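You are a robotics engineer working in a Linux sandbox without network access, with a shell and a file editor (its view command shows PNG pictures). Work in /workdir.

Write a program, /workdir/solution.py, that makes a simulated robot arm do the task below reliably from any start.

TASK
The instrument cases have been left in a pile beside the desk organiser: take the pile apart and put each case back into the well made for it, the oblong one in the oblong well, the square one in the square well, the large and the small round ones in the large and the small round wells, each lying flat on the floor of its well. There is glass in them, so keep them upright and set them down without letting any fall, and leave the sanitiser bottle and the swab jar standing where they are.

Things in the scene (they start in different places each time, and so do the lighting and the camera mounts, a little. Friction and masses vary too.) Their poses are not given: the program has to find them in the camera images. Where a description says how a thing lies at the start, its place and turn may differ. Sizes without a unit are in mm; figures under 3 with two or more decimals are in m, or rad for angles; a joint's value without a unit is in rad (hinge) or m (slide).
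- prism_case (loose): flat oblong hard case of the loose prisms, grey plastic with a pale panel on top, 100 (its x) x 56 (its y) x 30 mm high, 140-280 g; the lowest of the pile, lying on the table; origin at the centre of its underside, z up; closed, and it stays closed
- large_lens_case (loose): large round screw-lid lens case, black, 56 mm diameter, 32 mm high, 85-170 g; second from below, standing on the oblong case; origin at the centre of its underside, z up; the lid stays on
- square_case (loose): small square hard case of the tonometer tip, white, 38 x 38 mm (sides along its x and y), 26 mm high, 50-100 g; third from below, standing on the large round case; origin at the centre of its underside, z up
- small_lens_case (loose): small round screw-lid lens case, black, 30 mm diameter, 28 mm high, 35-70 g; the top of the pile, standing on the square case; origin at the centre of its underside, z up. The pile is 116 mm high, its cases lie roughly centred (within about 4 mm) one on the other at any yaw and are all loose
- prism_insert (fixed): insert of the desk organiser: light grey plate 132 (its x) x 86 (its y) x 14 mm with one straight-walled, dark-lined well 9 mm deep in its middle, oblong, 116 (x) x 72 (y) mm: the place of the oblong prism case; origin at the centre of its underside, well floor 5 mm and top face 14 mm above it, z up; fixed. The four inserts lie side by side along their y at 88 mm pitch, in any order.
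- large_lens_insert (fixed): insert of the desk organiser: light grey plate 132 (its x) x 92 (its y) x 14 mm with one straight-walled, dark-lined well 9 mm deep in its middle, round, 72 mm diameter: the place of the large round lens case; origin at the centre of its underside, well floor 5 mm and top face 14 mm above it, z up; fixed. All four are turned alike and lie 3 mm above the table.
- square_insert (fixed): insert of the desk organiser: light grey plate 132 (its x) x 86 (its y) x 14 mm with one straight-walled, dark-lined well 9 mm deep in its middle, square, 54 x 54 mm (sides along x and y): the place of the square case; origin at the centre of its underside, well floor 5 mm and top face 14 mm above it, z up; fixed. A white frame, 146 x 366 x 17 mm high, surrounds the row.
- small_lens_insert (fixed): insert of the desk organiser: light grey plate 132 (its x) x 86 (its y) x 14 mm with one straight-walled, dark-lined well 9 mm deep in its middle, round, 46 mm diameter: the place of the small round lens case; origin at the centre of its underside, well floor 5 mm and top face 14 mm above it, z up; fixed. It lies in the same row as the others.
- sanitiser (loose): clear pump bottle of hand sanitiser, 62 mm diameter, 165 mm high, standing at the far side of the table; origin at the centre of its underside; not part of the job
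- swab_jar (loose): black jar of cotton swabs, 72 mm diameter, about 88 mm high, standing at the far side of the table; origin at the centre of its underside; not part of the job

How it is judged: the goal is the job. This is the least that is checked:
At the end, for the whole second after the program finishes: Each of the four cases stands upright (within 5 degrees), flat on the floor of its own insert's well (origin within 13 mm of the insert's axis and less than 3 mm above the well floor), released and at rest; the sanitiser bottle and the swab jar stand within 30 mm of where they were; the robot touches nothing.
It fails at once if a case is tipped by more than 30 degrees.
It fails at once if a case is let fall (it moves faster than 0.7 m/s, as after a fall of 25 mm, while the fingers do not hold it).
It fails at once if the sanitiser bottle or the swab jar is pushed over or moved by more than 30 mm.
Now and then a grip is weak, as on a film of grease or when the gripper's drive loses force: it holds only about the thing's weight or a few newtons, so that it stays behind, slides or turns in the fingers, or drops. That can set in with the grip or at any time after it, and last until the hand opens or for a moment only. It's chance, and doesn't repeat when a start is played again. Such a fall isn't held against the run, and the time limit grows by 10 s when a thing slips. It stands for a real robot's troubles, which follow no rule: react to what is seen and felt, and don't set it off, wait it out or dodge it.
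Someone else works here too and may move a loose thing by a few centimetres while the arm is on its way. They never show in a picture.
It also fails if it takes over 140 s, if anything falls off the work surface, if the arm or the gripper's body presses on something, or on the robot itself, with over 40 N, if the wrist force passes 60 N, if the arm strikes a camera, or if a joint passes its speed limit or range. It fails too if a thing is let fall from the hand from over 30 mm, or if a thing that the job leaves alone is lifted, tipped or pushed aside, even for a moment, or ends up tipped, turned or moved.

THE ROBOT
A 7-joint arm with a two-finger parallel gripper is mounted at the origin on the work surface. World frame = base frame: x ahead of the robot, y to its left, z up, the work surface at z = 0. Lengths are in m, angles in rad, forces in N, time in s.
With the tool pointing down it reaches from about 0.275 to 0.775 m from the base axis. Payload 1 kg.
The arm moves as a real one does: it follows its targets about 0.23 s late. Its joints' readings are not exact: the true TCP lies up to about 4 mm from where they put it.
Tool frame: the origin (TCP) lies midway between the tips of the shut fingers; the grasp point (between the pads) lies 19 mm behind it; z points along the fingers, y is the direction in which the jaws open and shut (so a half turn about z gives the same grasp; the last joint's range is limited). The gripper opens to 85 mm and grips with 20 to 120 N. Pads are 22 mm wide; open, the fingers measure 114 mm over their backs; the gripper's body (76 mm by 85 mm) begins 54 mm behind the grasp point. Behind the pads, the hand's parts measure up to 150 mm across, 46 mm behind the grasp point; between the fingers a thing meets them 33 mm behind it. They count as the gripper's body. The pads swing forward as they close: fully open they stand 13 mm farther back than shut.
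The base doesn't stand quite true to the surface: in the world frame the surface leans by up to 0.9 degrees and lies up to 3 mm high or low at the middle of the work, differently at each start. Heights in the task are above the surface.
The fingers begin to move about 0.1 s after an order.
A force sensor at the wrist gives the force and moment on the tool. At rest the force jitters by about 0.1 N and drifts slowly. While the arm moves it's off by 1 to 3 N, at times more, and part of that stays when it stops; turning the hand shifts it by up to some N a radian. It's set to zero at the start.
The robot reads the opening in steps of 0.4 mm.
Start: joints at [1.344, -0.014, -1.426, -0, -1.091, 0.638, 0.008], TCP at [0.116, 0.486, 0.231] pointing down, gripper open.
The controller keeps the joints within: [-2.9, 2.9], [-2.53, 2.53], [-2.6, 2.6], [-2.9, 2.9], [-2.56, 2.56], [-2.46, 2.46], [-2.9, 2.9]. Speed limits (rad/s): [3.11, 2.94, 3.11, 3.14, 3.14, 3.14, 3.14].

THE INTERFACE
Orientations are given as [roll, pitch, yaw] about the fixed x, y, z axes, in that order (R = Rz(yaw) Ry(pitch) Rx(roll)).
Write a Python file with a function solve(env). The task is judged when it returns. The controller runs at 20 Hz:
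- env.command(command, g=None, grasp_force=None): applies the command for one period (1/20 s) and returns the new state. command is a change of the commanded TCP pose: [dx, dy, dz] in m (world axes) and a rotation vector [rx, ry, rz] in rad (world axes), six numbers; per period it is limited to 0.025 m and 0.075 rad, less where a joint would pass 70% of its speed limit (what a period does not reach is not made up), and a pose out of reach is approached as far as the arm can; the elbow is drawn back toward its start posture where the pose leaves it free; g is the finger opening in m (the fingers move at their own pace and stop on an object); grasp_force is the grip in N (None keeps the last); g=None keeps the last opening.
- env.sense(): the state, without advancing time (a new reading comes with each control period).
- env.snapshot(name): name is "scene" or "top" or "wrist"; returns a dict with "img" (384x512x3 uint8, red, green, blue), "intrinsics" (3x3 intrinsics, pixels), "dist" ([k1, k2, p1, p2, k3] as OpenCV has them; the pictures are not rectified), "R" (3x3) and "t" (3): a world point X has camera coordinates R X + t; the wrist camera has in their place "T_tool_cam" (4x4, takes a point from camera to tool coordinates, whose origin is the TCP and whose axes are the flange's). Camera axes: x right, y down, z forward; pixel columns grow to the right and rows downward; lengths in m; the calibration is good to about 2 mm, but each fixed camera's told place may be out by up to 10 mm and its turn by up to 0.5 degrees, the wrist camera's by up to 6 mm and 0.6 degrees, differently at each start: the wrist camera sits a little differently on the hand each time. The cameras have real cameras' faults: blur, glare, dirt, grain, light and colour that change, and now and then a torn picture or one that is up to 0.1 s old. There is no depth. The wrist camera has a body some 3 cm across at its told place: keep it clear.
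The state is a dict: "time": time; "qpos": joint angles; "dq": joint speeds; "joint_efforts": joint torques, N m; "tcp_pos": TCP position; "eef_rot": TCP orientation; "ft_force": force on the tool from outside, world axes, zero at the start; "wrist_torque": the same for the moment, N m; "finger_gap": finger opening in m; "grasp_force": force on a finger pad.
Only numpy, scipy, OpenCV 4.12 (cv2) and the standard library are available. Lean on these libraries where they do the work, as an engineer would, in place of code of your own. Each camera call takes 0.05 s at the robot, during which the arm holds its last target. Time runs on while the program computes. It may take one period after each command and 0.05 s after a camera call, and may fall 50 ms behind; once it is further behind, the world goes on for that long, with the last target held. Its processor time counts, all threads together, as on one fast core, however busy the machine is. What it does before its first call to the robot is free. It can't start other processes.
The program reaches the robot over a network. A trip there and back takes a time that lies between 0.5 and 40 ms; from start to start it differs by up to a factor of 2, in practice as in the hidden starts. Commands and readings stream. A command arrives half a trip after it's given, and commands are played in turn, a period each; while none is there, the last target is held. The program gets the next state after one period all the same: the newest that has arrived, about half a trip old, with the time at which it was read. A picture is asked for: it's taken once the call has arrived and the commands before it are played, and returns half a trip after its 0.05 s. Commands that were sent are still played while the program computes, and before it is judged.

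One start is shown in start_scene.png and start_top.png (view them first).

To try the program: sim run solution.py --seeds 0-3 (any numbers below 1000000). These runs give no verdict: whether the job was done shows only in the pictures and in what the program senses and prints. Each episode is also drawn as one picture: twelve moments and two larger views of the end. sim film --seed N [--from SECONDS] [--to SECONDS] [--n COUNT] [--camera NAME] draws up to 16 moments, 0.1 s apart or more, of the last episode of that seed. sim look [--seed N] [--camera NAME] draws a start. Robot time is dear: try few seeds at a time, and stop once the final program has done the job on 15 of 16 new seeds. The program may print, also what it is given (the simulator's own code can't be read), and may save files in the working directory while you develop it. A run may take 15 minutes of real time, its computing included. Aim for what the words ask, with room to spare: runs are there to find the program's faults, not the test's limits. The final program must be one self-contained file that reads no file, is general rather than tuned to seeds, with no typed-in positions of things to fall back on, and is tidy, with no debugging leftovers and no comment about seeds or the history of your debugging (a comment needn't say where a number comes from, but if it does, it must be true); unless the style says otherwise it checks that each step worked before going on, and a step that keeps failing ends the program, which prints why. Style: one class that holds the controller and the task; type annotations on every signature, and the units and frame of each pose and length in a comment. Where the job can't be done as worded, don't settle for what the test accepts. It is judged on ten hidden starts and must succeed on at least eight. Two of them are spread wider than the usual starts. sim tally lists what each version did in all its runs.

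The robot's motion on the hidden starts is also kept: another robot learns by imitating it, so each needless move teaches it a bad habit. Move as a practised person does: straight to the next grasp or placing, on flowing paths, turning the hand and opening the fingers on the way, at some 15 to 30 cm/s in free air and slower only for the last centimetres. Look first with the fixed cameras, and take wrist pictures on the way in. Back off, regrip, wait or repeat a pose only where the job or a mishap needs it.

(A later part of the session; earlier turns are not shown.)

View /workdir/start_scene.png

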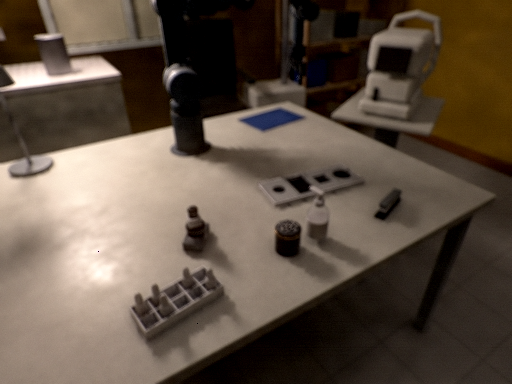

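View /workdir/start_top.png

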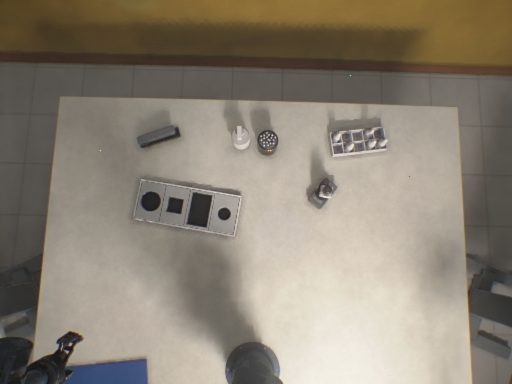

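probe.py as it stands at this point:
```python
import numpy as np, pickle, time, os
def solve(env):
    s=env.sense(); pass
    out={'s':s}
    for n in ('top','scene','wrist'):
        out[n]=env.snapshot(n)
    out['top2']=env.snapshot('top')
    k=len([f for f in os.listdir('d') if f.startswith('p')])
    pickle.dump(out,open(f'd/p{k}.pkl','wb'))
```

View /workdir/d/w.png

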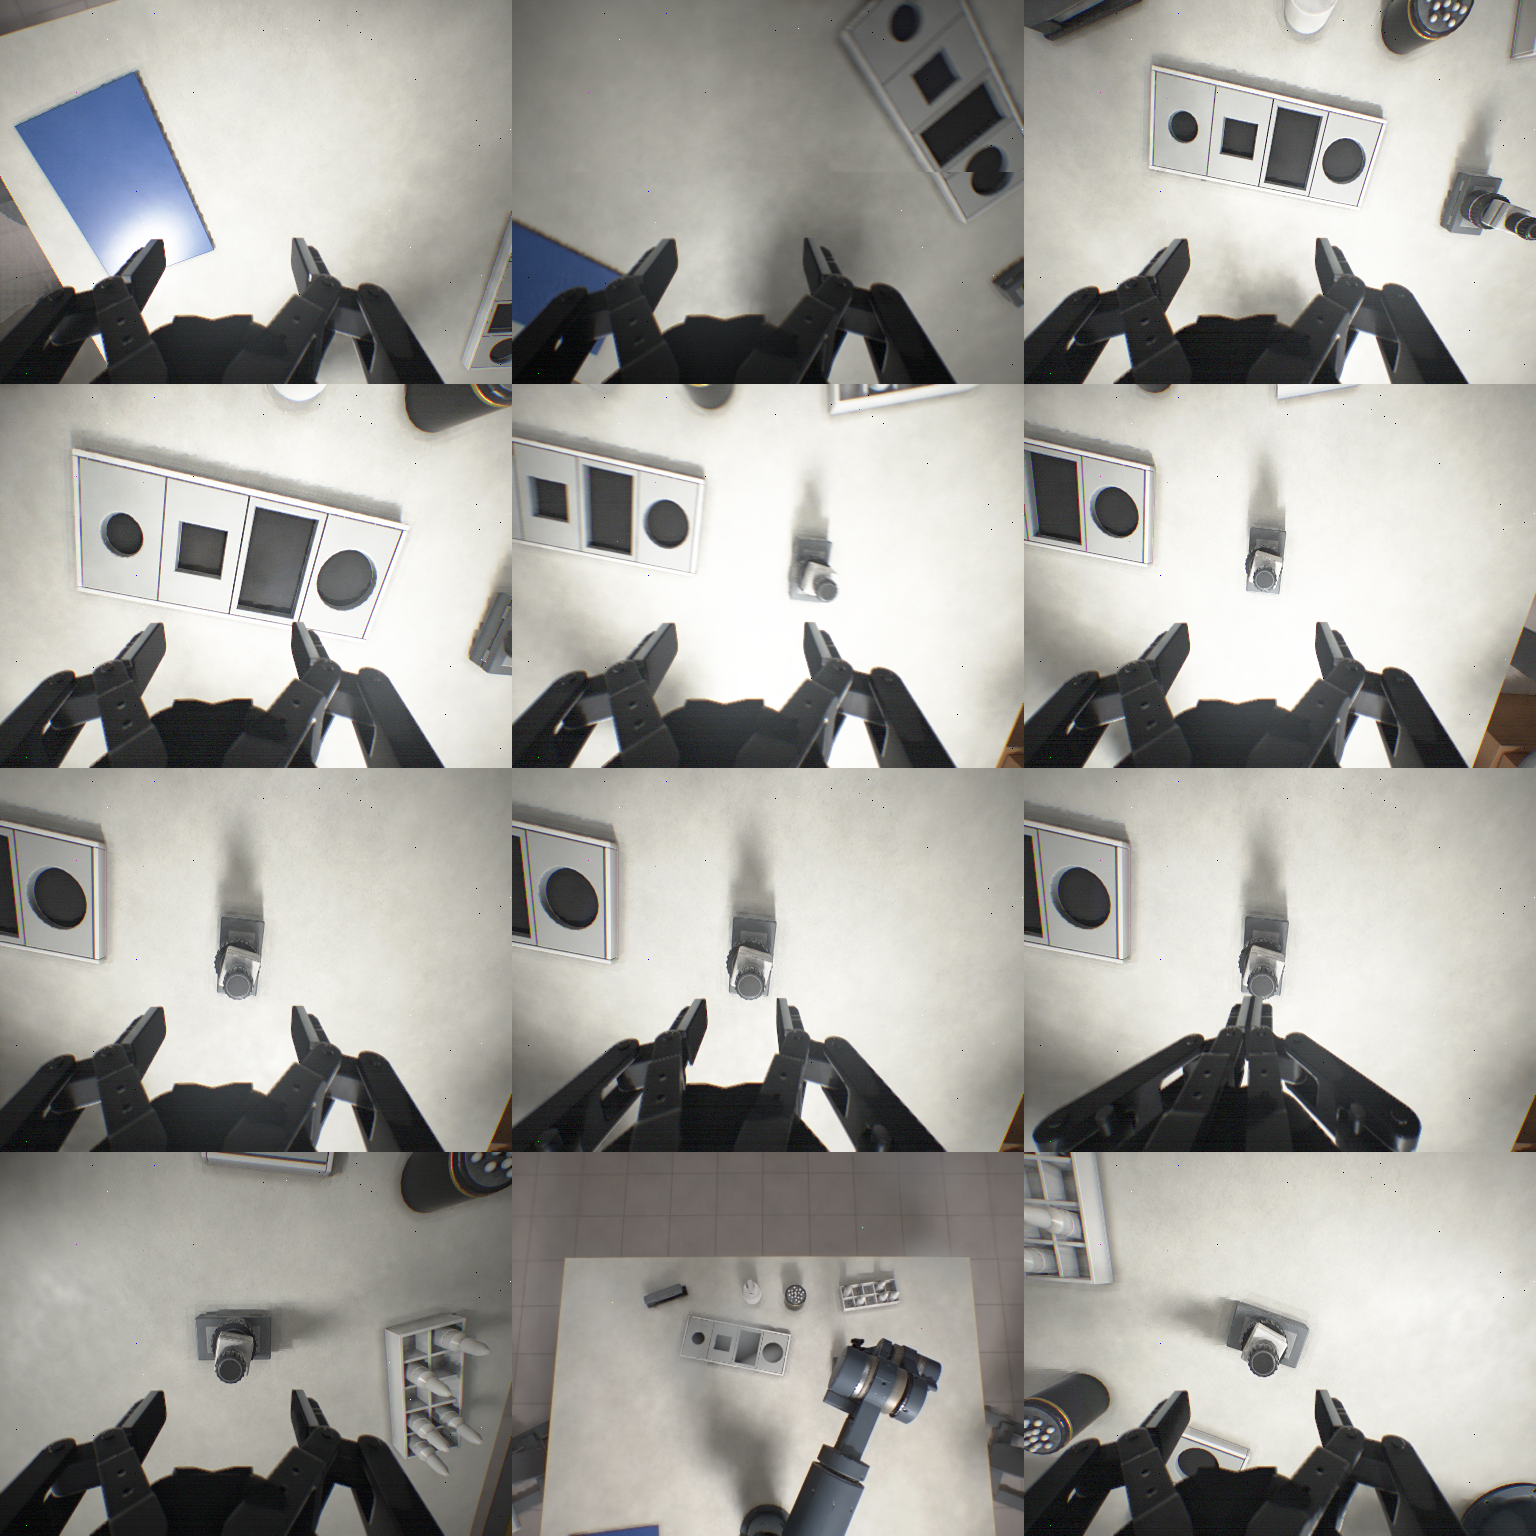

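```bash
cd /workdir; cat > v4.py <<'E'
import pickle,cv2,numpy as np
log,pics=pickle.load(open('d/q0.pkl','rb'))
ims=[cv2.resize(pics[i][2]['img'][130:260,175:305,::-1],None,fx=4,fy=4,interpolation=cv2.INTER_CUBIC) for i in (11,13,19,21,27,30)]
cv2.imwrite('d/w.png',np.vstack([np.hstack(ims[i:i+3]) for i in (0,3)]))
P=[pickle.load(open(f'd/p{k}.pkl','rb')) for k in range(8)]
ims=[cv2.resize(p['wrist']['img'][215:315,105:355,::-1],None,fx=3,fy=3,interpolation=cv2.INTER_CUBIC) for p in P]
cv2.imwrite('d/f.png',np.vstack([np.hstack(ims[i:i+2]) for i in (0,2,4,6)]))
E
python3 v4.py
```

View /workdir/d/w.png

View /workdir/d/f.png

View /workdir/pics/film_9_0.png

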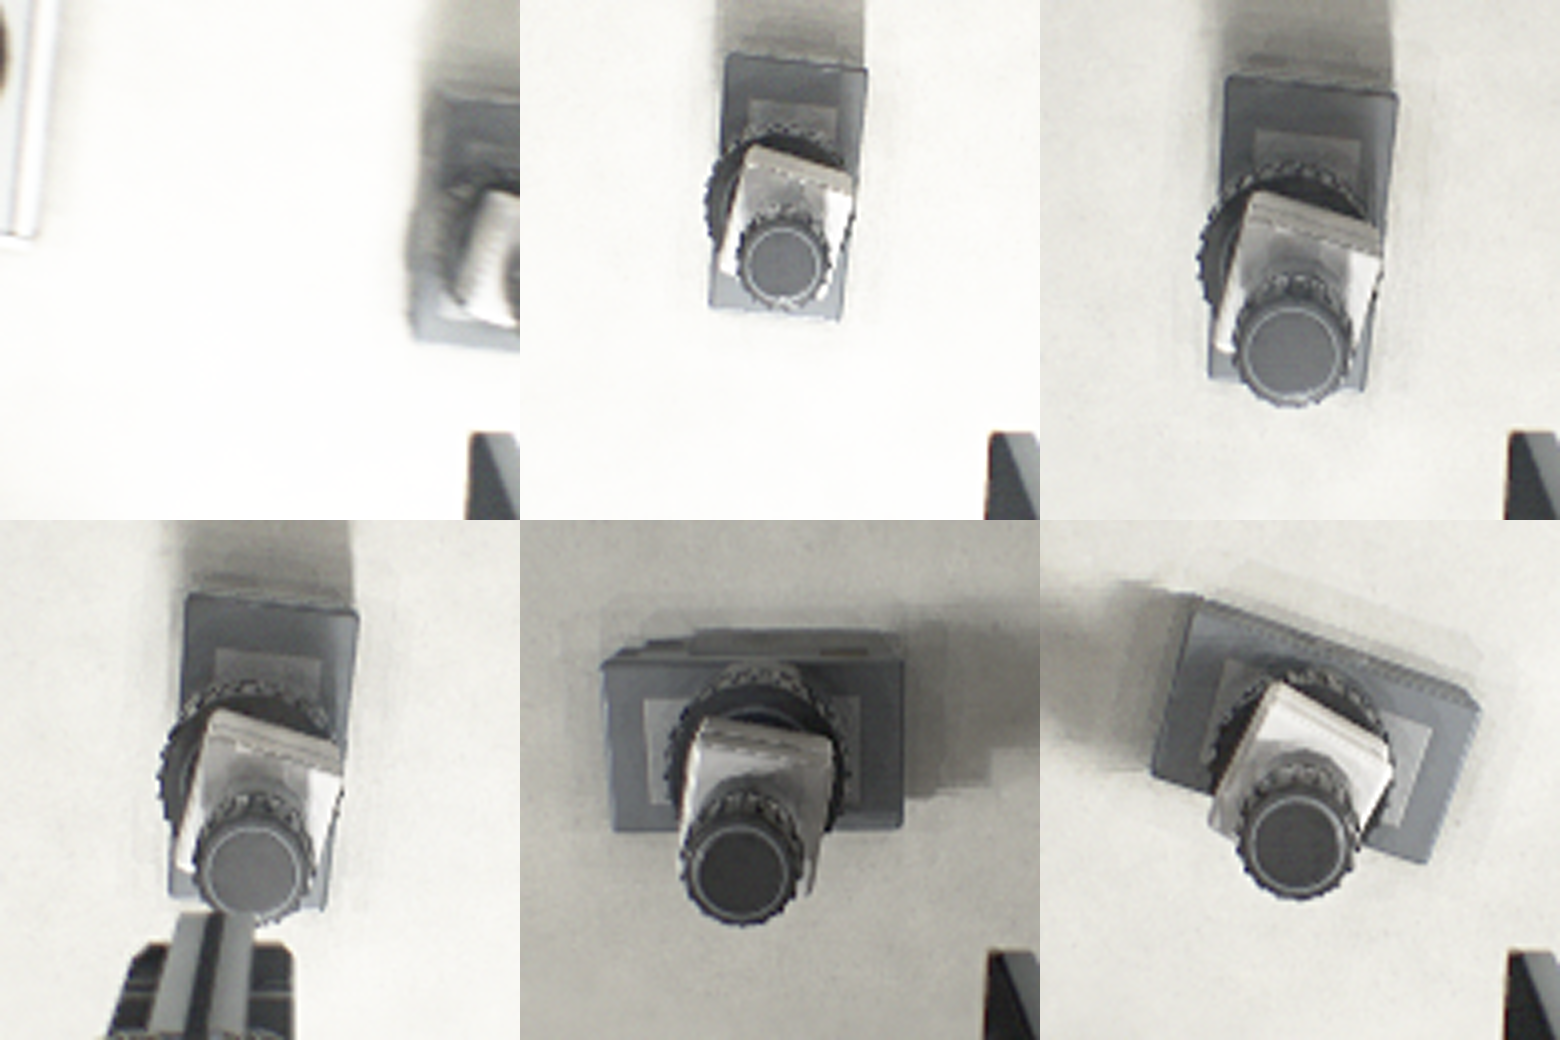

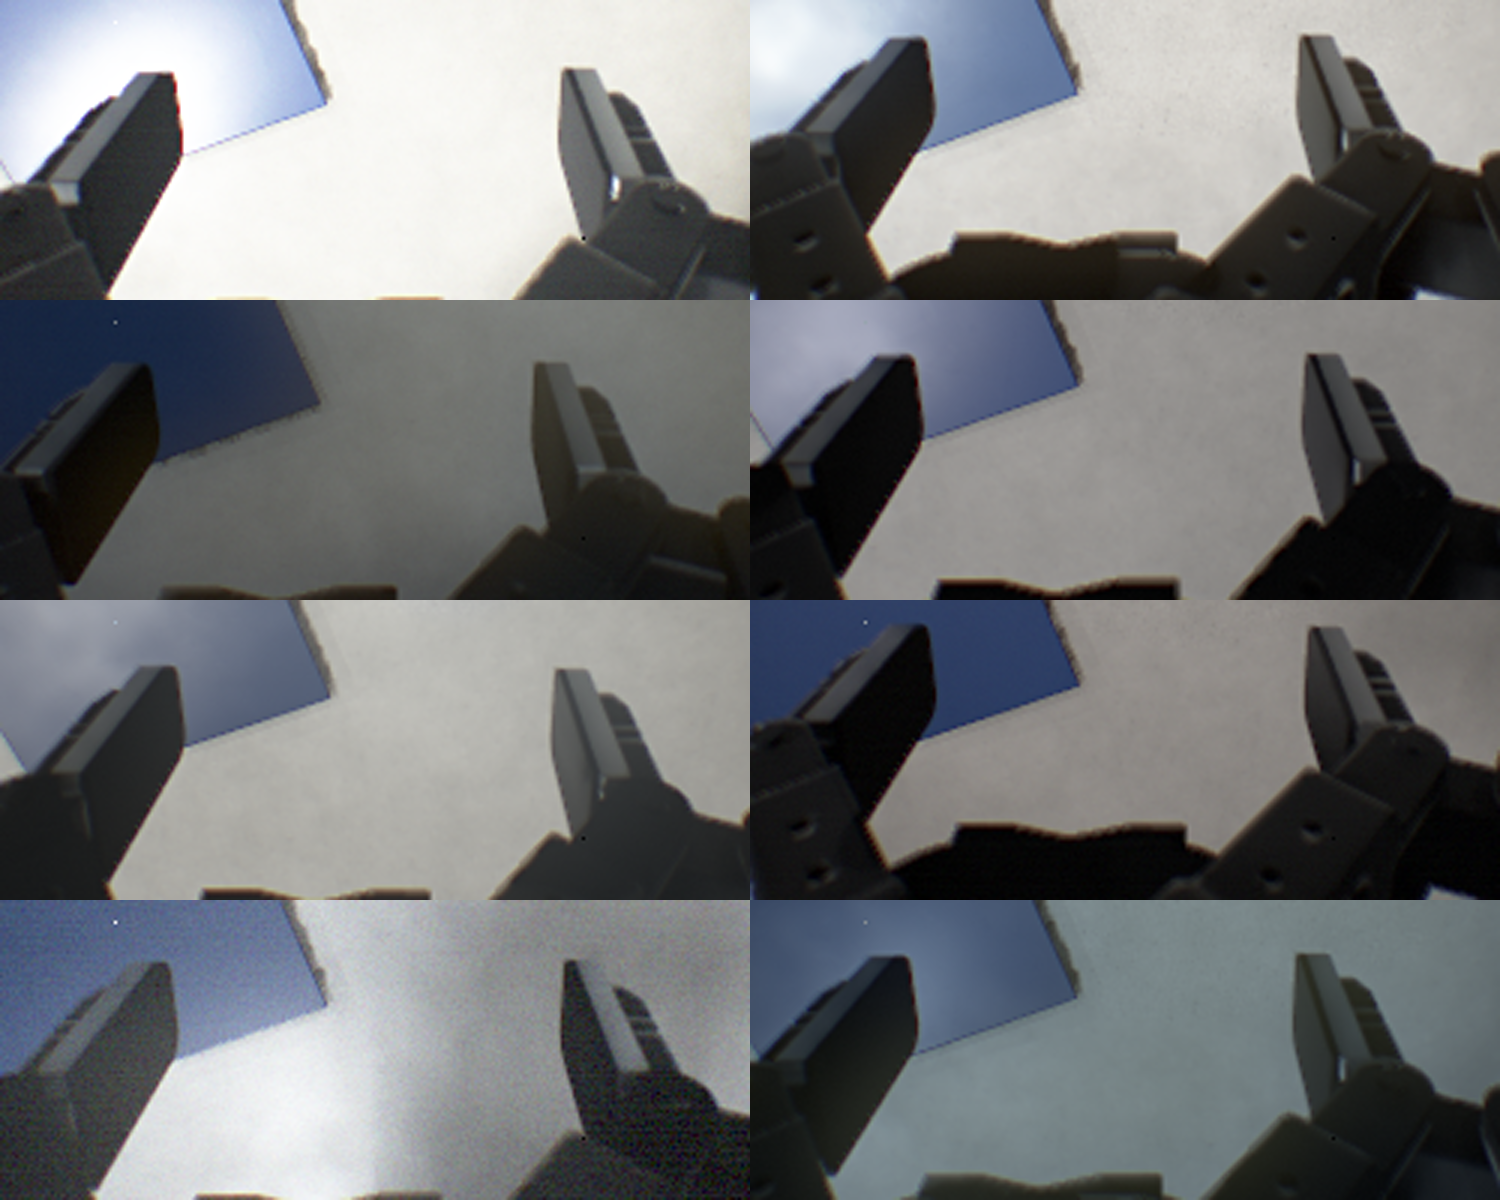

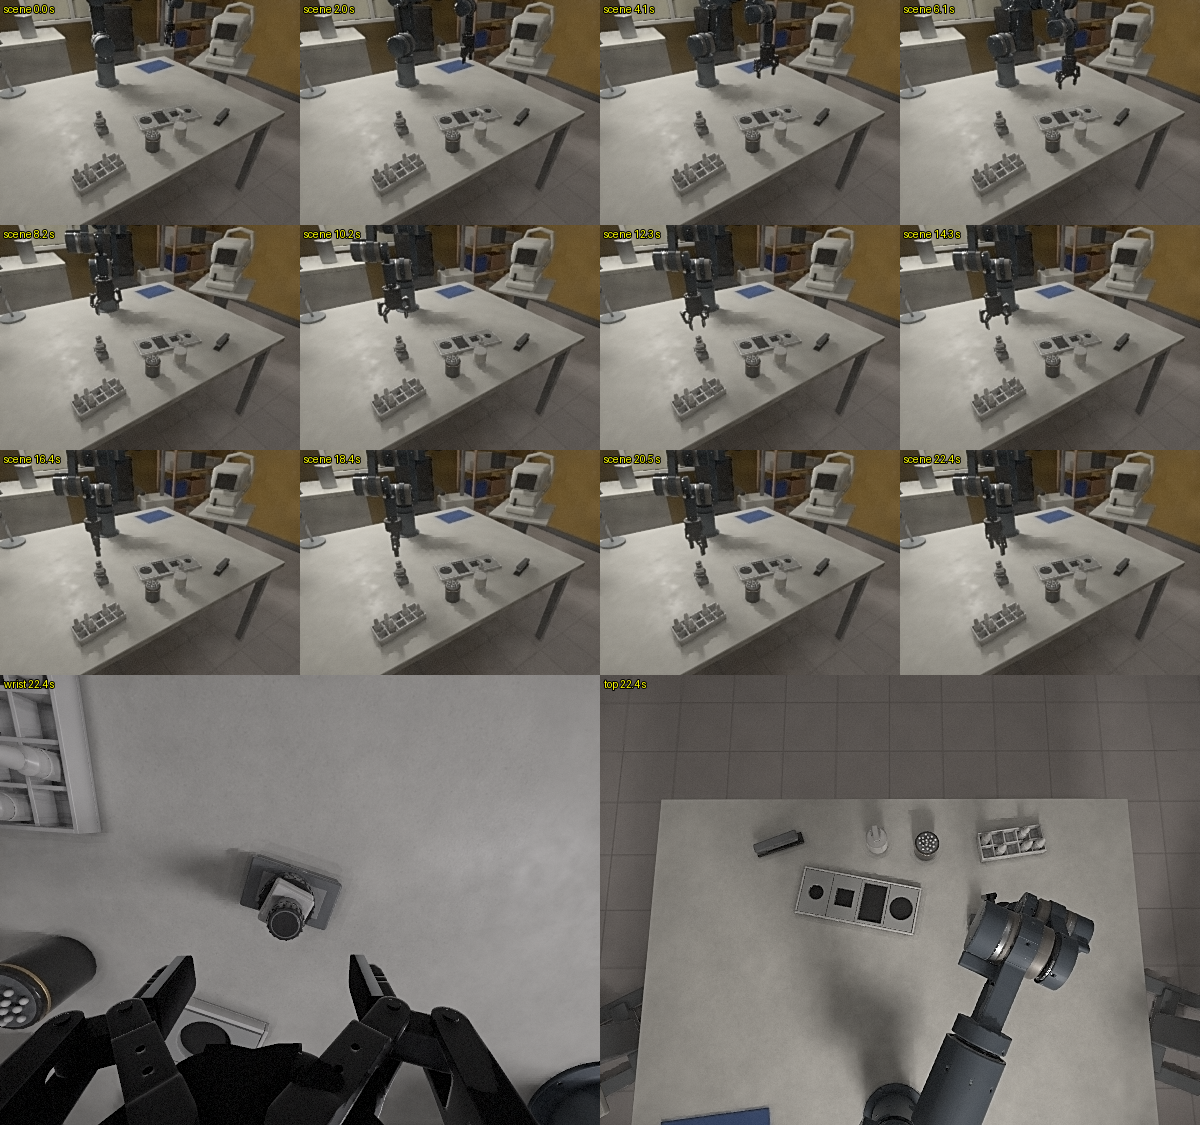

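```bash
cd /workdir; sim run probe.py --seeds 8-19 | grep -c ran
cat > vis.py <<'E'
from __future__ import annotations
from types import SimpleNamespace
from typing import Any, Callable
import cv2
import numpy as np
from scipy.ndimage import maximum_filter
from scipy.optimize import linear_sum_assignment
from scipy.spatial.transform import Rotation
cv2.setNumThreads(1)
Array=np.ndarray
def Shape(x,y,h,round=False): return SimpleNamespace(half=np.array([x,y])/2,height=h,round=round)
CASES={'prism':Shape(.1,.056,.03),'large':Shape(.056,.056,.032,True),'square':Shape(.038,.038,.026),'small':Shape(.03,.03,.028,True)}
WELLS={'prism':Shape(.116,.072,.009),'large':Shape(.072,.072,.009,True),'square':Shape(.054,.054,.009),'small':Shape(.046,.046,.009,True)}
FRAME=Shape(.146,.366,.017)
def turn(yaw):
    c,s=np.cos(yaw),np.sin(yaw); return np.array([[c,-s,0],[s,c,0],[0,0,1.]])
def make_view(shot,R,t):
    img=cv2.medianBlur(shot['img'],3) if 0 else shot['img']
    tone=np.log(img.astype('f').mean(2)+20)
    return SimpleNamespace(tone=tone,K=shot['intrinsics'],dist=shot['dist'],R=R,t=t,eye=-R.T@t,img=img)
def project(v,X):
    c=X@v.R.T+v.t
    xy=c[...,:2]/np.maximum(c[...,2:],1e-3)
    if v.dist.any():
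        k1,k2,p1,p2,k3=v.dist;x,y=xy[...,0],xy[...,1];r=x*x+y*y
        f=1+r*(k1+r*(k2+r*k3))
        xy=np.stack([x*f+2*p1*x*y+p2*(r+2*x*x),y*f+p1*(r+2*y*y)+2*p2*x*y],-1)
    return xy*np.diag(v.K)[:2]+v.K[:2,2]
def outline(shape,step):
    a,b=shape.half
    if shape.round:
        ang=np.linspace(0,2*np.pi,int(2*np.pi*a/step),endpoint=False)
        n=np.c_[np.cos(ang),np.sin(ang),0*ang]; return a*n,n
    P=[];N=[]
    for k in range(4):
        d,l=(a,b) if k%2==0 else (b,a)
        m=int(2*l/step); s=(np.arange(m)+.5)/m*2*l-l
        P.append(np.c_[0*s+d,s,0*s]@turn(k*np.pi/2).T);N.append(np.tile(turn(k*np.pi/2)[:,0],(m,1)))
    return np.vstack(P),np.vstack(N)
def outline_scores(view,shape,z,xs,ys,yaws):
    cell=xs[1]-xs[0]
    m=int(np.hypot(*shape.half)/cell)+2
    gx,gy=np.meshgrid(xs[0]+cell*np.arange(-m,len(xs)+m),ys[0]+cell*np.arange(-m,len(ys)+m),indexing='ij')
    uv=project(view,np.stack([gx,gy,0*gx+z],-1)).astype('f')
    plan=cv2.GaussianBlur(cv2.remap(view.tone,uv,None,cv2.INTER_LINEAR,borderMode=cv2.BORDER_REPLICATE),(0,0),.7)
    dx,dy=np.gradient(plan)
    e=dx*dx+dy*dy
    den=e+(3*np.median(np.sqrt(e[::3,::3]))+.015)**2
    field=np.dstack([(dx*dx-dy*dy)/den,2*dx*dy/den]).astype('f')
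    P,N=outline(shape,cell/2)
    out=[]
    for yaw in yaws:
        p=np.rint((P@turn(yaw).T)[:,:2]/cell).astype(int)+m; a=2*(np.arctan2(N[:,1],N[:,0])+yaw)
        T=np.zeros((2*m+1,2*m+1,2),'f'); np.add.at(T,(p[:,0],p[:,1]),np.c_[np.cos(a),np.sin(a)]/len(a))
        out.append(cv2.matchTemplate(field,T,cv2.TM_CCORR))
    return np.array(out)
def yaws_of(shape,cell):
    if shape.round: return np.zeros(1)
    per=np.pi/2 if shape.half[0]==shape.half[1] else np.pi
    n=int(per*shape.half.max()/cell/2.2)+1
    return np.arange(n)*per/n
E
cat > t1.py <<'E'
from vis import *
import pickle,time
ims=[]
for k in range(20):
    p=pickle.load(open(f'd/p{k}.pkl','rb'));c=p['top'];v=make_view(c,c['R'],c['t'])
    t0=time.process_time()
    cell=.004;xs=np.arange(.25,.85,cell);ys=np.arange(-.55,.55,cell)
    yw=yaws_of(FRAME,cell);S=outline_scores(v,FRAME,.017,xs,ys,yw)
    a,i,j=np.unravel_index(S.argmax(),S.shape);org=np.array([xs[i],ys[j],0,yw[a]]);so=S.max()
    M=S.max(0);M[max(i-12,0):i+12,max(j-25,0):j+25]=0
    t1=time.process_time()
    cell=.003;xs=np.arange(.2,.9,cell);ys=np.arange(-.55,.55,cell)
    z=0;tot=0;L=[]
    for n,s in CASES.items():
        z+=s.height;yw=yaws_of(s,cell);S=outline_scores(v,s,z,xs,ys,yw);L.append(maximum_filter(S.max(0),3));tot=tot+L[-1]
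    i,j=np.unravel_index(tot.argmax(),tot.shape);b=tot.max();pile=np.array([xs[i],ys[j],.03]);tot[max(i-15,0):i+15,max(j-15,0):j+15]=0
    i2,j2=np.unravel_index(tot.argmax(),tot.shape)
    print(k,org.round(3),round(so,2),round(M.max(),2),pile.round(3),round(b,2),[round(float(l[i,j]),2) for l in L],round(tot.max(),2),xs[i2].round(2),ys[j2].round(2),round(t1-t0,2),round(time.process_time()-t1,2))
    im=c['img'][...,::-1].copy()
    for q in project(v,outline(FRAME,.01)[0]@turn(org[3]).T+[*org[:2],.017]):cv2.circle(im,tuple(np.rint(q).astype(int)),0,(0,0,255))
    cv2.circle(im,tuple(np.rint(project(v,pile)).astype(int)),24,(0,255,0))
    ims.append(im[90:300,80:440])
cv2.imwrite('d/w.png',np.vstack([np.hstack(ims[i:i+4]) for i in range(0,20,4)]))
E
python3 t1.py
```

View /workdir/d/w.png

```text
12
0 [0.63  0.118 0.    2.951] 0.44 0.32 [ 0.53  -0.247  0.03 ] 2.51 [0.64, 0.6, 0.52, 0.76] 1.87 0.64 0.22 0.63 0.54
1 [0.55  0.146 0.    2.951] 0.53 0.33 [ 0.554 -0.121  0.03 ] 2.68 [0.75, 0.58, 0.59, 0.76] 2.23 0.51 0.03 0.58 0.58
2 [ 0.598 -0.11   0.     0.19 ] 0.59 0.41 [0.608 0.155 0.03 ] 2.43 [0.68, 0.59, 0.45, 0.7] 2.25 0.58 -0.05 0.52 0.51
3 [ 0.526 -0.222  0.     0.048] 0.61 0.43 [0.458 0.254 0.03 ] 2.4 [0.66, 0.6, 0.43, 0.71] 2.2 0.52 -0.25 0.62 0.51
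4 [0.554 0.234 0.    2.951] 0.57 0.37 [0.539 0.191 0.03 ] 2.14 [0.39, 0.68, 0.55, 0.53] 2.02 0.55 0.27 0.57 0.56
5 [ 0.522 -0.266  0.     3.046] 0.58 0.35 [0.668 0.185 0.03 ] 2.78 [0.7, 0.68, 0.64, 0.77] 2.24 0.5 -0.28 0.6 0.54
6 [0.538 0.158 0.    3.094] 0.6 0.36 [ 0.659 -0.277  0.03 ] 2.25 [0.66, 0.57, 0.48, 0.55] 2.1 0.52 0.03 0.61 0.63
7 [ 0.454 -0.174  0.     3.046] 0.6 0.36 [0.509 0.128 0.03 ] 2.54 [0.73, 0.56, 0.48, 0.77] 2.18 0.43 -0.21 0.68 0.58
8 [0.526 0.25  0.    2.951] 0.55 0.32 [ 0.623 -0.136  0.03 ] 2.29 [0.71, 0.55, 0.48, 0.55] 2.19 0.5 0.12 0.68 0.62
9 [0.486 0.01  0.    2.951] 0.37 0.34 [ 0.461 -0.208  0.03 ] 2.25 [0.77, 0.41, 0.45, 0.62] 2.21 0.46 -0.03 0.67 0.62
10 [ 0.466 -0.294  0.     0.095] 0.54 0.47 [0.65 0.11 0.03] 2.64 [0.59, 0.67, 0.53, 0.84] 2.13 0.46 -0.22 0.63 0.52
11 [0.566 0.202 0.    0.095] 0.46 0.37 [ 0.509 -0.172  0.03 ] 2.54 [0.8, 0.55, 0.54, 0.66] 2.19 0.53 0.31 0.62 0.7
12 [ 0.586 -0.094  0.     2.999] 0.57 0.38 [0.629 0.212 0.03 ] 2.51 [0.58, 0.69, 0.5, 0.74] 2.32 0.59 0.04 0.64 0.57
13 [ 0.518 -0.198  0.     0.143] 0.43 0.28 [ 0.488 -0.055  0.03 ] 2.26 [0.33, 0.49, 0.58, 0.87] 2.09 0.5 0.09 0.61 0.59
14 [0.49  0.146 0.    2.951] 0.59 0.35 [ 0.638 -0.235  0.03 ] 2.31 [0.65, 0.69, 0.52, 0.46] 2.24 0.49 0.19 0.61 0.57
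15 [ 0.538 -0.186  0.     3.046] 0.43 0.36 [0.581 0.251 0.03 ] 2.42 [0.7, 0.45, 0.6, 0.67] 1.96 0.53 -0.04 0.55 0.54
16 [0.454 0.122 0.    3.094] 0.57 0.33 [ 0.467 -0.178  0.03 ] 2.59 [0.71, 0.6, 0.5, 0.78] 2.25 0.45 0.23 0.56 0.56
17 [ 0.51  -0.19   0.     3.094] 0.42 0.3 [0.614 0.215 0.03 ] 2.23 [0.52, 0.53, 0.47, 0.71] 2.05 0.49 -0.21 0.61 0.56
18 [ 0.646 -0.154  0.     2.951] 0.49 0.38 [0.497 0.17  0.03 ] 2.39 [0.61, 0.64, 0.45, 0.69] 2.24 0.62 -0.1 0.56 0.52
19 [ 0.43  -0.126  0.     2.951] 0.49 0.37 [0.542 0.23  0.03 ] 2.24 [0.72, 0.56, 0.43, 0.53] 2.16 0.45 -0.0 0.61 0.59
```

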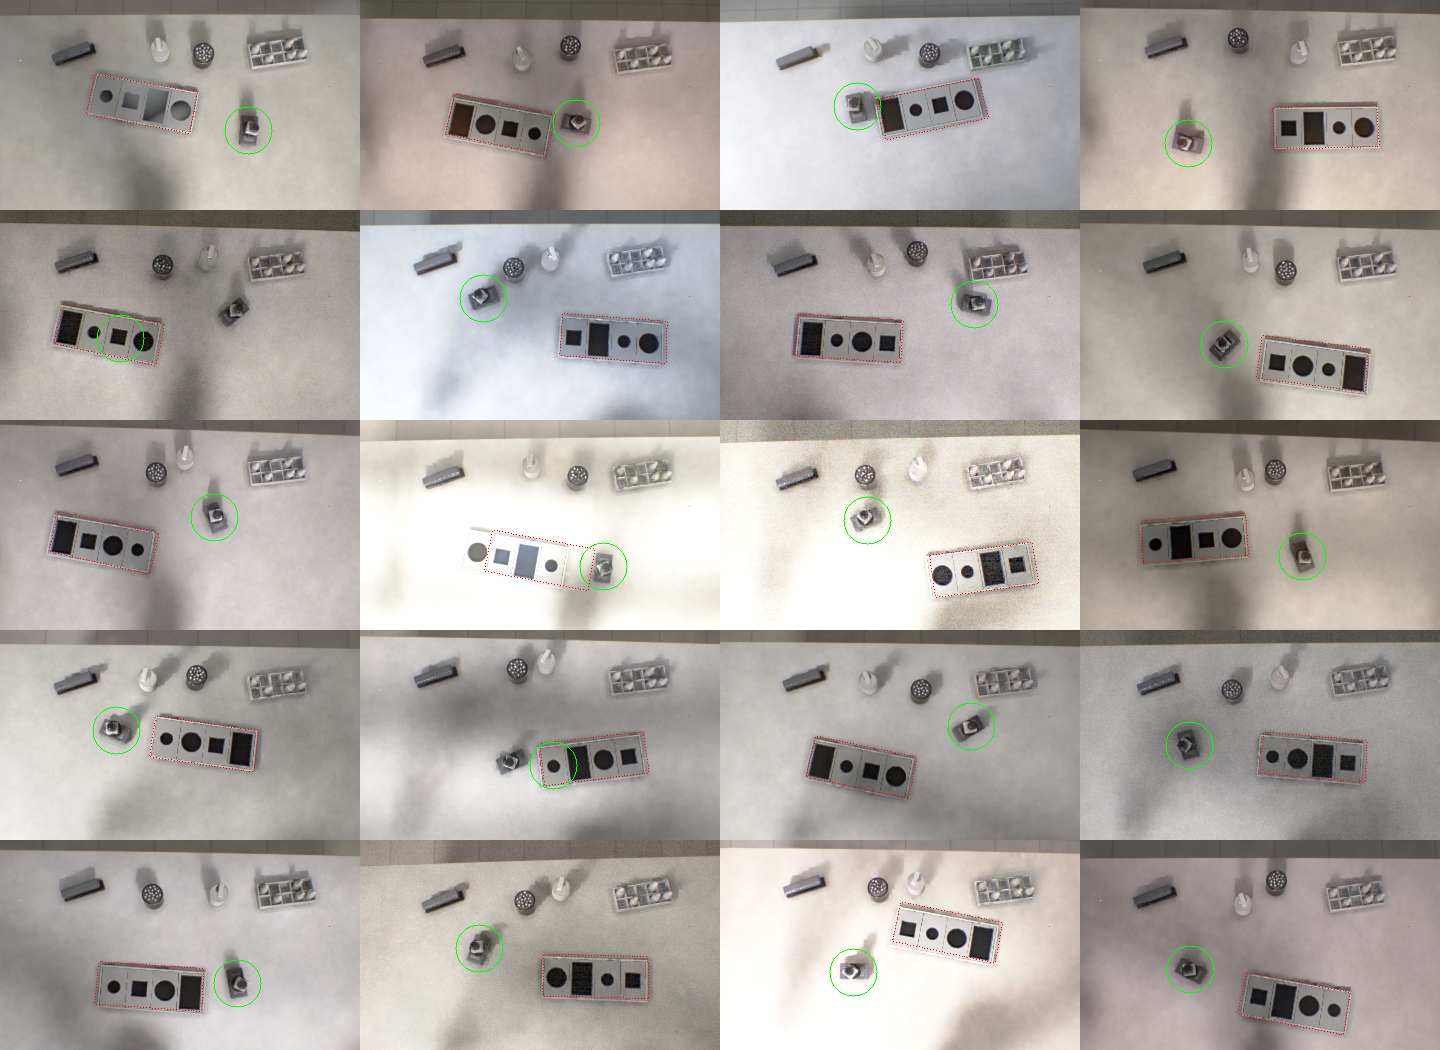

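```bash
cd /workdir; python3 - <<'E'
s=open('vis.py').read()
s=s.replace("def outline_scores(view,shape,z,xs,ys,yaws):","def outline_scores(view,shape,z,xs,ys,yaws,pol=0):")
s=s.replace("    P,N=outline(shape,cell/2)","    if pol: field=(pol*np.dstack([dx,dy])/np.sqrt(den)[...,None]).astype('f')\n    P,N=outline(shape,cell/2)")
s=s.replace("a=2*(np","a=(1 if pol else 2)*(np")
open('vis.py','w').write(s)
E
cat > t1.py <<'E'
from vis import *
import pickle,time
ims=[]
for k in range(20):
    p=pickle.load(open(f'd/p{k}.pkl','rb'));c=p['top'];v=make_view(c,c['R'],c['t'])
    t0=time.process_time()
    cell=.004;xs=np.arange(.2,.85,cell);ys=np.arange(-.6,.6,cell)
    maps=np.array([maximum_filter(outline_scores(v,s,.017,xs,ys,yaws_of(s,cell),1).max(0),2) for s in WELLS.values()])
    pad=np.pad(maps,((0,0),(34,34),(34,34)));best=(0,)
    for yaw in np.arange(-np.pi/2,np.pi/2,.04):
        o=np.rint(np.outer((np.arange(4)-1.5)*.088,[-np.sin(yaw),np.cos(yaw)])/cell).astype(int)+34
        st=np.array([pad[:,a:a+len(xs),b:b+len(ys)] for a,b in o]);T=st.max(0).sum(0);i,j=np.unravel_index(T.argmax(),T.shape)
        if T[i,j]>best[0]:best=(T[i,j],np.array([xs[i],ys[j],0,yaw]),st[:,:,i,j])
    org=best[1];r,cc=linear_sum_assignment(-best[2])
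    t1=time.process_time()
    cell=.003;xs=np.arange(.2,.9,cell);ys=np.arange(-.55,.55,cell)
    G=np.stack(np.meshgrid(xs,ys,indexing='ij'),-1);loc=(G-org[:2])@turn(org[3])[:2,:2];mask=(abs(loc)<FRAME.half+.01).all(-1)
    print(k,org.round(3),cc,best[2][r,cc].round(2),round(t1-t0,2),end=' ')
    for pols in ([0,0,0,0],[1,1,-1,1]):
      z=0;tot=0;L=[]
      for (n,s),pol in zip(CASES.items(),pols):
        z+=s.height;yw=yaws_of(s,cell);S=outline_scores(v,s,z,xs,ys,yw,pol);L.append(maximum_filter(S.max(0),3));tot=tot+L[-1]
      tot[mask]=0
      i,j=np.unravel_index(tot.argmax(),tot.shape);b=tot.max();pile=np.array([xs[i],ys[j],.03]);tot[max(i-15,0):i+15,max(j-15,0):j+15]=0
      i2,j2=np.unravel_index(tot.argmax(),tot.shape)
      print(pile[:2].round(3),round(b,2),[round(float(l[i,j]),2) for l in L] if pol else '',round(tot.max(),2),xs[i2].round(2),ys[j2].round(2),end=' | ')
    print()
E
python3 t1.py
cat > v5.py <<'E'
import pickle,cv2,numpy as np
ims=[]
for k in range(20):
    p=pickle.load(open(f'd/p{k}.pkl','rb'));ims.append(cv2.resize(p['top']['img'][110:170,205:325,::-1],None,fx=3,fy=3,interpolation=cv2.INTER_CUBIC))
cv2.imwrite('d/w.png',np.vstack([np.hstack(ims[i:i+4]) for i in range(0,20,4)]))
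E
python3 v5.py
```

View /workdir/d/w.png

```text
0 [ 0.632  0.112  0.    -0.211] [1 0 2 3] [0.98 0.91 0.9  0.98] 0.39 [ 0.53  -0.247] 2.51  1.74 0.8 -0.1 | [ 0.53  -0.244] 2.59 [0.85, 0.49, 0.35, 0.91] 1.86 0.75 -0.27 | 
1 [ 0.54   0.156  0.    -0.171] [3 2 1 0] [0.99 0.92 0.99 0.98] 0.32 [ 0.554 -0.121] 2.68  1.69 0.83 -0.09 | [ 0.554 -0.121] 3.01 [0.91, 0.78, 0.42, 0.9] 1.95 0.82 -0.08 | 
2 [ 0.604 -0.092  0.     0.189] [1 2 3 0] [1.   0.93 0.99 0.98] 0.33 [0.608 0.155] 2.43  1.86 0.75 -0.32 | [0.608 0.155] 2.76 [0.87, 0.84, 0.15, 0.89] 1.95 0.75 -0.31 | 
3 [ 0.524 -0.224  0.     0.029] [1 3 0 2] [0.99 0.99 0.96 0.98] 0.3 [0.458 0.254] 2.4  1.79 0.83 0.09 | [0.455 0.254] 2.7 [0.75, 0.7, 0.48, 0.78] 1.86 0.75 -0.27 | 
4 [ 0.556  0.244  0.    -0.171] [1 2 3 0] [0.99 0.92 0.99 0.98] 0.28 [ 0.635 -0.205] 2.02  1.54 0.76 -0.27 | [ 0.635 -0.199] 2.68 [0.85, 0.56, 0.48, 0.79] 1.94 0.79 0.04 | 
5 [ 0.516 -0.252  0.    -0.091] [1 3 0 2] [0.99 0.99 0.95 0.96] 0.38 [0.668 0.185] 2.78  1.59 0.76 0.07 | [0.668 0.185] 2.77 [0.87, 0.54, 0.45, 0.91] 1.93 0.74 -0.27 | 
6 [ 0.528  0.156  0.    -0.051] [2 1 3 0] [0.98 0.99 0.99 0.96] 0.36 [ 0.659 -0.277] 2.25  1.77 0.84 -0.07 | [ 0.659 -0.277] 2.67 [0.87, 0.52, 0.44, 0.84] 1.88 0.76 -0.33 | 
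7 [ 0.44  -0.184  0.    -0.131] [0 3 1 2] [0.96 0.99 1.   0.96] 0.4 [0.509 0.128] 2.54  1.71 0.79 -0.3 | [0.506 0.125] 2.82 [0.9, 0.51, 0.52, 0.89] 1.91 0.74 -0.27 | 
8 [ 0.524  0.26   0.    -0.131] [3 1 2 0] [0.99 0.99 0.95 0.98] 0.37 [ 0.623 -0.136] 2.29  1.71 0.77 0.07 | [ 0.62  -0.136] 2.73 [0.88, 0.36, 0.73, 0.76] 1.96 0.75 -0.27 | 
9 [ 0.488  0.1    0.    -0.171] [3 0 2 1] [0.99 0.97 0.92 0.99] 0.37 [ 0.461 -0.208] 2.25  1.75 0.77 -0.27 | [ 0.452 -0.202] 2.76 [0.91, 0.44, 0.55, 0.86] 2.05 0.75 -0.32 | 
10 [ 0.464 -0.276  0.     0.109] [2 0 3 1] [0.95 0.97 0.99 0.99] 0.37 [0.65 0.11] 2.64  1.56 0.81 0.11 | [0.653 0.11 ] 2.94 [0.82, 0.72, 0.45, 0.95] 1.96 0.76 -0.26 | 
11 [0.556 0.204 0.    0.109] [1 2 0 3] [0.99 0.96 0.97 0.99] 0.45 [ 0.509 -0.172] 2.54  1.83 0.79 -0.31 | [ 0.509 -0.169] 2.87 [0.92, 0.6, 0.51, 0.85] 1.95 0.75 -0.27 | 
12 [ 0.588 -0.088  0.    -0.131] [0 2 1 3] [0.98 0.95 1.   0.99] 0.43 [0.629 0.212] 2.51  1.77 0.82 -0.06 | [0.626 0.215] 2.76 [0.7, 0.68, 0.5, 0.88] 1.89 0.75 -0.26 | 
13 [ 0.508 -0.184  0.     0.149] [2 1 0 3] [0.92 0.99 0.98 0.99] 0.33 [0.497 0.086] 2.09  1.67 0.81 0.09 | [0.497 0.086] 2.88 [0.89, 0.57, 0.68, 0.75] 1.83 0.77 -0.28 | 
14 [ 0.484  0.156  0.    -0.171] [1 2 3 0] [0.99 0.92 0.99 0.98] 0.35 [ 0.638 -0.235] 2.31  1.64 0.61 -0.19 | [ 0.626 -0.223] 2.91 [0.91, 0.62, 0.58, 0.81] 1.91 0.79 -0.28 | 
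15 [ 0.528 -0.172  0.    -0.091] [2 0 1 3] [0.96 0.96 0.99 0.99] 0.32 [0.581 0.251] 2.42  1.55 0.77 0.11 | [0.581 0.251] 2.59 [0.87, 0.51, 0.34, 0.87] 1.78 0.82 -0.36 | 
16 [ 0.444  0.112  0.    -0.051] [0 1 2 3] [0.96 1.   0.98 0.99] 0.34 [ 0.467 -0.178] 2.59  1.73 0.77 0.11 | [ 0.467 -0.178] 2.96 [0.89, 0.81, 0.33, 0.93] 1.96 0.74 -0.26 | 
17 [ 0.5   -0.184  0.    -0.051] [2 3 0 1] [0.97 0.99 0.95 0.99] 0.43 [0.614 0.215] 2.23  1.6 0.77 0.06 | [0.611 0.215] 2.6 [0.73, 0.56, 0.41, 0.9] 1.81 0.74 -0.27 | 
18 [ 0.632 -0.14   0.    -0.171] [0 1 3 2] [0.98 1.   0.99 0.92] 0.37 [0.497 0.17 ] 2.39  1.79 0.8 -0.33 | [0.497 0.17 ] 2.97 [0.83, 0.74, 0.52, 0.88] 2.01 0.79 0.08 | 
19 [ 0.428 -0.132  0.    -0.171] [3 1 0 2] [0.99 0.99 0.98 0.92] 0.45 [0.542 0.23 ] 2.24  1.64 0.86 -0.07 | [0.536 0.224] 2.85 [0.88, 0.75, 0.37, 0.84] 1.96 0.75 -0.26 |
```

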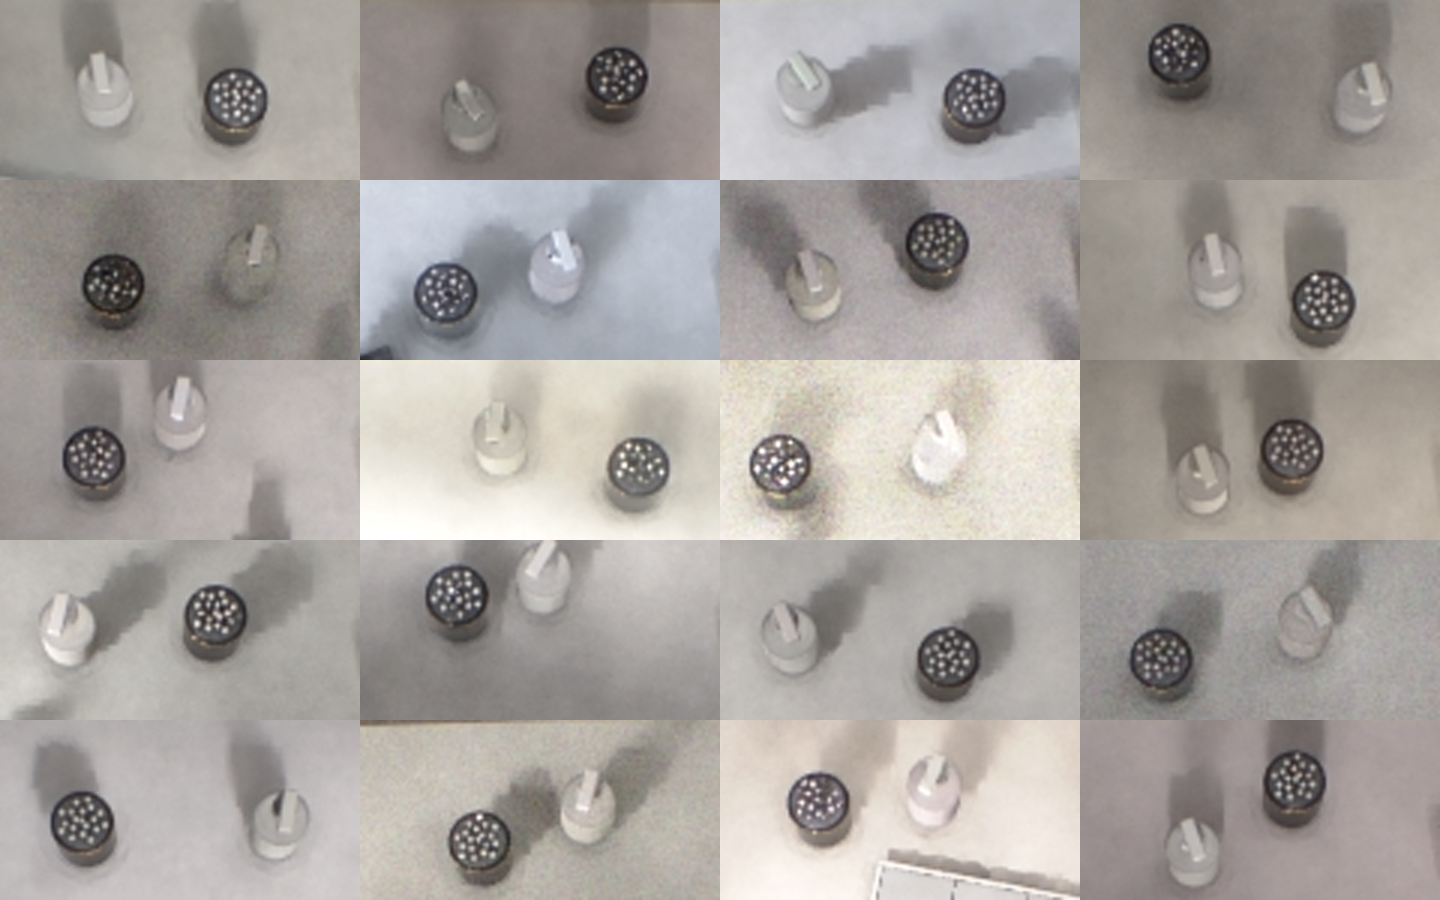

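```bash
cd /workdir; python3 - <<'E'
s=open('vis.py').read()
i=s.index("    e=dx*dx");j=s.index("def yaws_of")
s=s[:i]+'''    g=np.hypot(dx,dy)
    strength=g/np.hypot(cv2.dilate(g,np.ones((3,3))),3*np.median(g[::3,::3])+.015)
    def harm(a): return np.stack([np.cos(2*a),np.sin(2*a)]+([pol*np.cos(a),pol*np.sin(a)] if pol else []),-1)
    a=np.arctan2(dy,dx)
    field=(strength[...,None]*np.stack([np.cos(2*a),np.sin(2*a)]+([np.cos(a),np.sin(a)] if pol else []),-1)).astype('f')
    P,N=outline(shape,cell/2)
    out=[]
    for yaw in yaws:
        p=np.rint((P@turn(yaw).T)[:,:2]/cell).astype(int)+m; a=(np.arctan2(N[:,1],N[:,0])+yaw)
        T=np.zeros((2*m+1,2*m+1,field.shape[2]),'f'); np.add.at(T,(p[:,0],p[:,1]),harm(a)/len(a)/(2 if pol else 1))
        out.append(cv2.matchTemplate(field,T,cv2.TM_CCORR))
    return np.array(out)
'''+s[j:]
open('vis.py','w').write(s)
s=open('t1.py').read()
s=s.replace("([0,0,0,0],[1,1,-1,1])","([1,1,-1,1],)")
s=s.replace("    print()\n",'''    xs=np.arange(.6,.92,cell)
    G=np.stack(np.meshgrid(xs,ys,indexing='ij'),-1);loc=(G-org[:2])@turn(org[3])[:2,:2];mask=(abs(loc)<FRAME.half+.02).all(-1)|(np.linalg.norm(G-pile[:2],axis=-1)<.06)
    bar=Shape(.044,.013,0);cyl=Shape(.062,.062,0,True);jar=Shape(.072,.072,0,True)
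    for parts in ([(jar,.08,1,3),(jar,0,1,3)],[(bar,.165,-1,9),(cyl,.115,0,3),(cyl,0,-1,3)]):
      L=[maximum_filter(outline_scores(v,s,z,xs,ys,yaws_of(s,cell),pol).max(0),w) for s,z,pol,w in parts];tot=sum(L);tot[mask]=0
      i,j=np.unravel_index(tot.argmax(),tot.shape);b=tot.max();mask|=np.linalg.norm(G-G[i,j],axis=-1)<.06;tot[mask]=0
      print(G[i,j].round(2),[round(float(l[i,j]),2) for l in L],round(b,2),round(tot.max(),2),end=' | ')
    print()
''').replace("print(k,org.round(3),cc,best[2][r,cc].round(2),round(t1-t0,2),end=' ')","print(k,best[2][r,cc].min().round(2),round(t1-t0,2),end=' ')")
open('t1.py','w').write(s)
E
python3 t1.py
```

```text
0 0.72 0.72 [ 0.53 -0.25] 2.18 [0.63, 0.44, 0.37, 0.74] 1.46 0.75 -0.27 | [ 0.79 -0.1 ] [0.74, 0.45] 1.19 0.73 | [0.81 0.05] [0.54, 0.19, 0.47] 1.2 1.04 | 
1 0.72 0.65 [ 0.554 -0.121] 2.35 [0.7, 0.57, 0.4, 0.68] 1.4 0.74 -0.27 | [ 0.81 -0.1 ] [0.79, 0.44] 1.23 0.6 | [0.77 0.07] [0.51, 0.28, 0.49] 1.28 1.05 | 
2 0.7 0.66 [0.608 0.155] 2.14 [0.67, 0.59, 0.27, 0.61] 1.37 0.74 -0.25 | [ 0.78 -0.1 ] [0.77, 0.47] 1.24 0.57 | [0.8  0.09] [0.54, 0.54, 0.0] 1.08 0.9 | 
3 0.77 0.71 [0.452 0.251] 2.01 [0.55, 0.52, 0.38, 0.55] 1.51 0.75 -0.27 | [0.82 0.09] [0.76, 0.45] 1.21 0.59 | [ 0.77 -0.12] [0.72, 0.46, 0.25] 1.43 0.99 | 
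4 0.71 0.7 [ 0.635 -0.202] 1.84 [0.66, 0.34, 0.28, 0.56] 1.37 0.76 -0.27 | [0.79 0.05] [0.83, 0.34] 1.17 0.6 | [ 0.83 -0.11] [0.58, 0.32, 0.2] 1.09 1.05 | 
5 0.68 0.66 [0.668 0.182] 2.28 [0.67, 0.51, 0.42, 0.67] 1.45 0.74 -0.26 | [0.76 0.07] [0.89, 0.29] 1.18 0.7 | [ 0.8  -0.05] [0.58, 0.17, 0.48] 1.24 0.94 | 
6 0.75 0.61 [ 0.656 -0.277] 1.93 [0.6, 0.43, 0.33, 0.57] 1.41 0.75 -0.27 | [ 0.83 -0.08] [0.79, 0.41] 1.21 0.65 | [0.79 0.07] [0.6, 0.37, 0.2] 1.17 1.04 | 
7 0.71 0.75 [0.506 0.125] 2.13 [0.68, 0.45, 0.39, 0.61] 1.59 0.74 -0.27 | [ 0.76 -0.08] [0.74, 0.51] 1.25 0.81 | [0.8  0.05] [0.72, 0.31, 0.18] 1.22 0.96 | 
8 0.68 0.74 [ 0.62  -0.136] 2.02 [0.68, 0.32, 0.5, 0.52] 1.52 0.75 -0.27 | [0.76 0.07] [0.8, 0.44] 1.24 0.75 | [ 0.83 -0.03] [0.59, 0.24, 0.38] 1.21 0.95 | 
9 0.68 0.67 [ 0.452 -0.205] 2.01 [0.77, 0.28, 0.35, 0.61] 1.36 0.75 -0.33 | [ 0.77 -0.13] [0.83, 0.49] 1.32 0.7 | [0.76 0.29] [0.58, 0.26, 0.12] 0.95 0.93 | 
10 0.66 0.56 [0.65 0.11] 2.17 [0.59, 0.48, 0.39, 0.71] 1.46 0.76 -0.26 | [0.8  0.11] [0.78, 0.39] 1.17 0.59 | [ 0.82 -0.07] [0.49, 0.18, 0.35] 1.02 0.91 | 
11 0.7 0.68 [ 0.506 -0.172] 2.21 [0.77, 0.42, 0.38, 0.65] 1.51 0.75 -0.27 | [ 0.8  -0.08] [0.74, 0.47] 1.21 0.66 | [0.76 0.03] [0.57, 0.36, 0.18] 1.12 1.03 | 
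12 0.66 0.55 [0.626 0.212] 1.95 [0.53, 0.51, 0.32, 0.59] 1.45 0.74 -0.26 | [ 0.81 -0.07] [0.74, 0.44] 1.18 0.64 | [0.8  0.11] [0.64, 0.36, 0.1] 1.1 0.98 | 
13 0.66 0.59 [0.497 0.086] 2.0 [0.68, 0.36, 0.44, 0.52] 1.43 0.75 -0.26 | [0.81 0.07] [0.81, 0.42] 1.22 0.68 | [ 0.84 -0.01] [0.66, 0.23, 0.28] 1.17 1.05 | 
14 0.73 0.56 [ 0.626 -0.22 ] 2.05 [0.7, 0.44, 0.39, 0.53] 1.39 0.74 -0.26 | [ 0.75 -0.06] [0.83, 0.45] 1.28 0.71 | [0.78 0.13] [0.49, 0.37, 0.27] 1.13 0.93 | 
15 0.75 0.53 [0.581 0.251] 2.02 [0.68, 0.37, 0.37, 0.6] 1.28 0.76 -0.26 | [0.77 0.09] [0.85, 0.45] 1.3 0.62 | [ 0.81 -0.06] [0.61, 0.37, 0.11] 1.1 0.93 | 
16 0.77 0.54 [ 0.467 -0.178] 2.22 [0.67, 0.5, 0.34, 0.72] 1.48 0.73 -0.26 | [0.76 0.11] [0.83, 0.45] 1.28 0.76 | [ 0.76 -0.11] [0.49, 0.5, 0.13] 1.11 0.93 | 
17 0.71 0.58 [0.611 0.215] 1.96 [0.49, 0.44, 0.33, 0.7] 1.43 0.74 -0.27 | [0.77 0.05] [0.82, 0.44] 1.26 0.7 | [ 0.81 -0.08] [0.69, 0.33, 0.23] 1.25 0.88 | 
18 0.64 0.59 [0.497 0.17 ] 2.13 [0.65, 0.51, 0.37, 0.6] 1.38 0.8 -0.32 | [0.78 0.09] [0.76, 0.45] 1.21 0.65 | [ 0.8  -0.04] [0.53, 0.4, 0.11] 1.04 0.96 | 
19 0.7 0.58 [0.536 0.224] 1.99 [0.65, 0.48, 0.28, 0.57] 1.55 0.75 -0.26 | [ 0.85 -0.07] [0.75, 0.51] 1.26 0.67 | [0.77 0.05] [0.62, 0.3, 0.33] 1.25 1.08 |
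```

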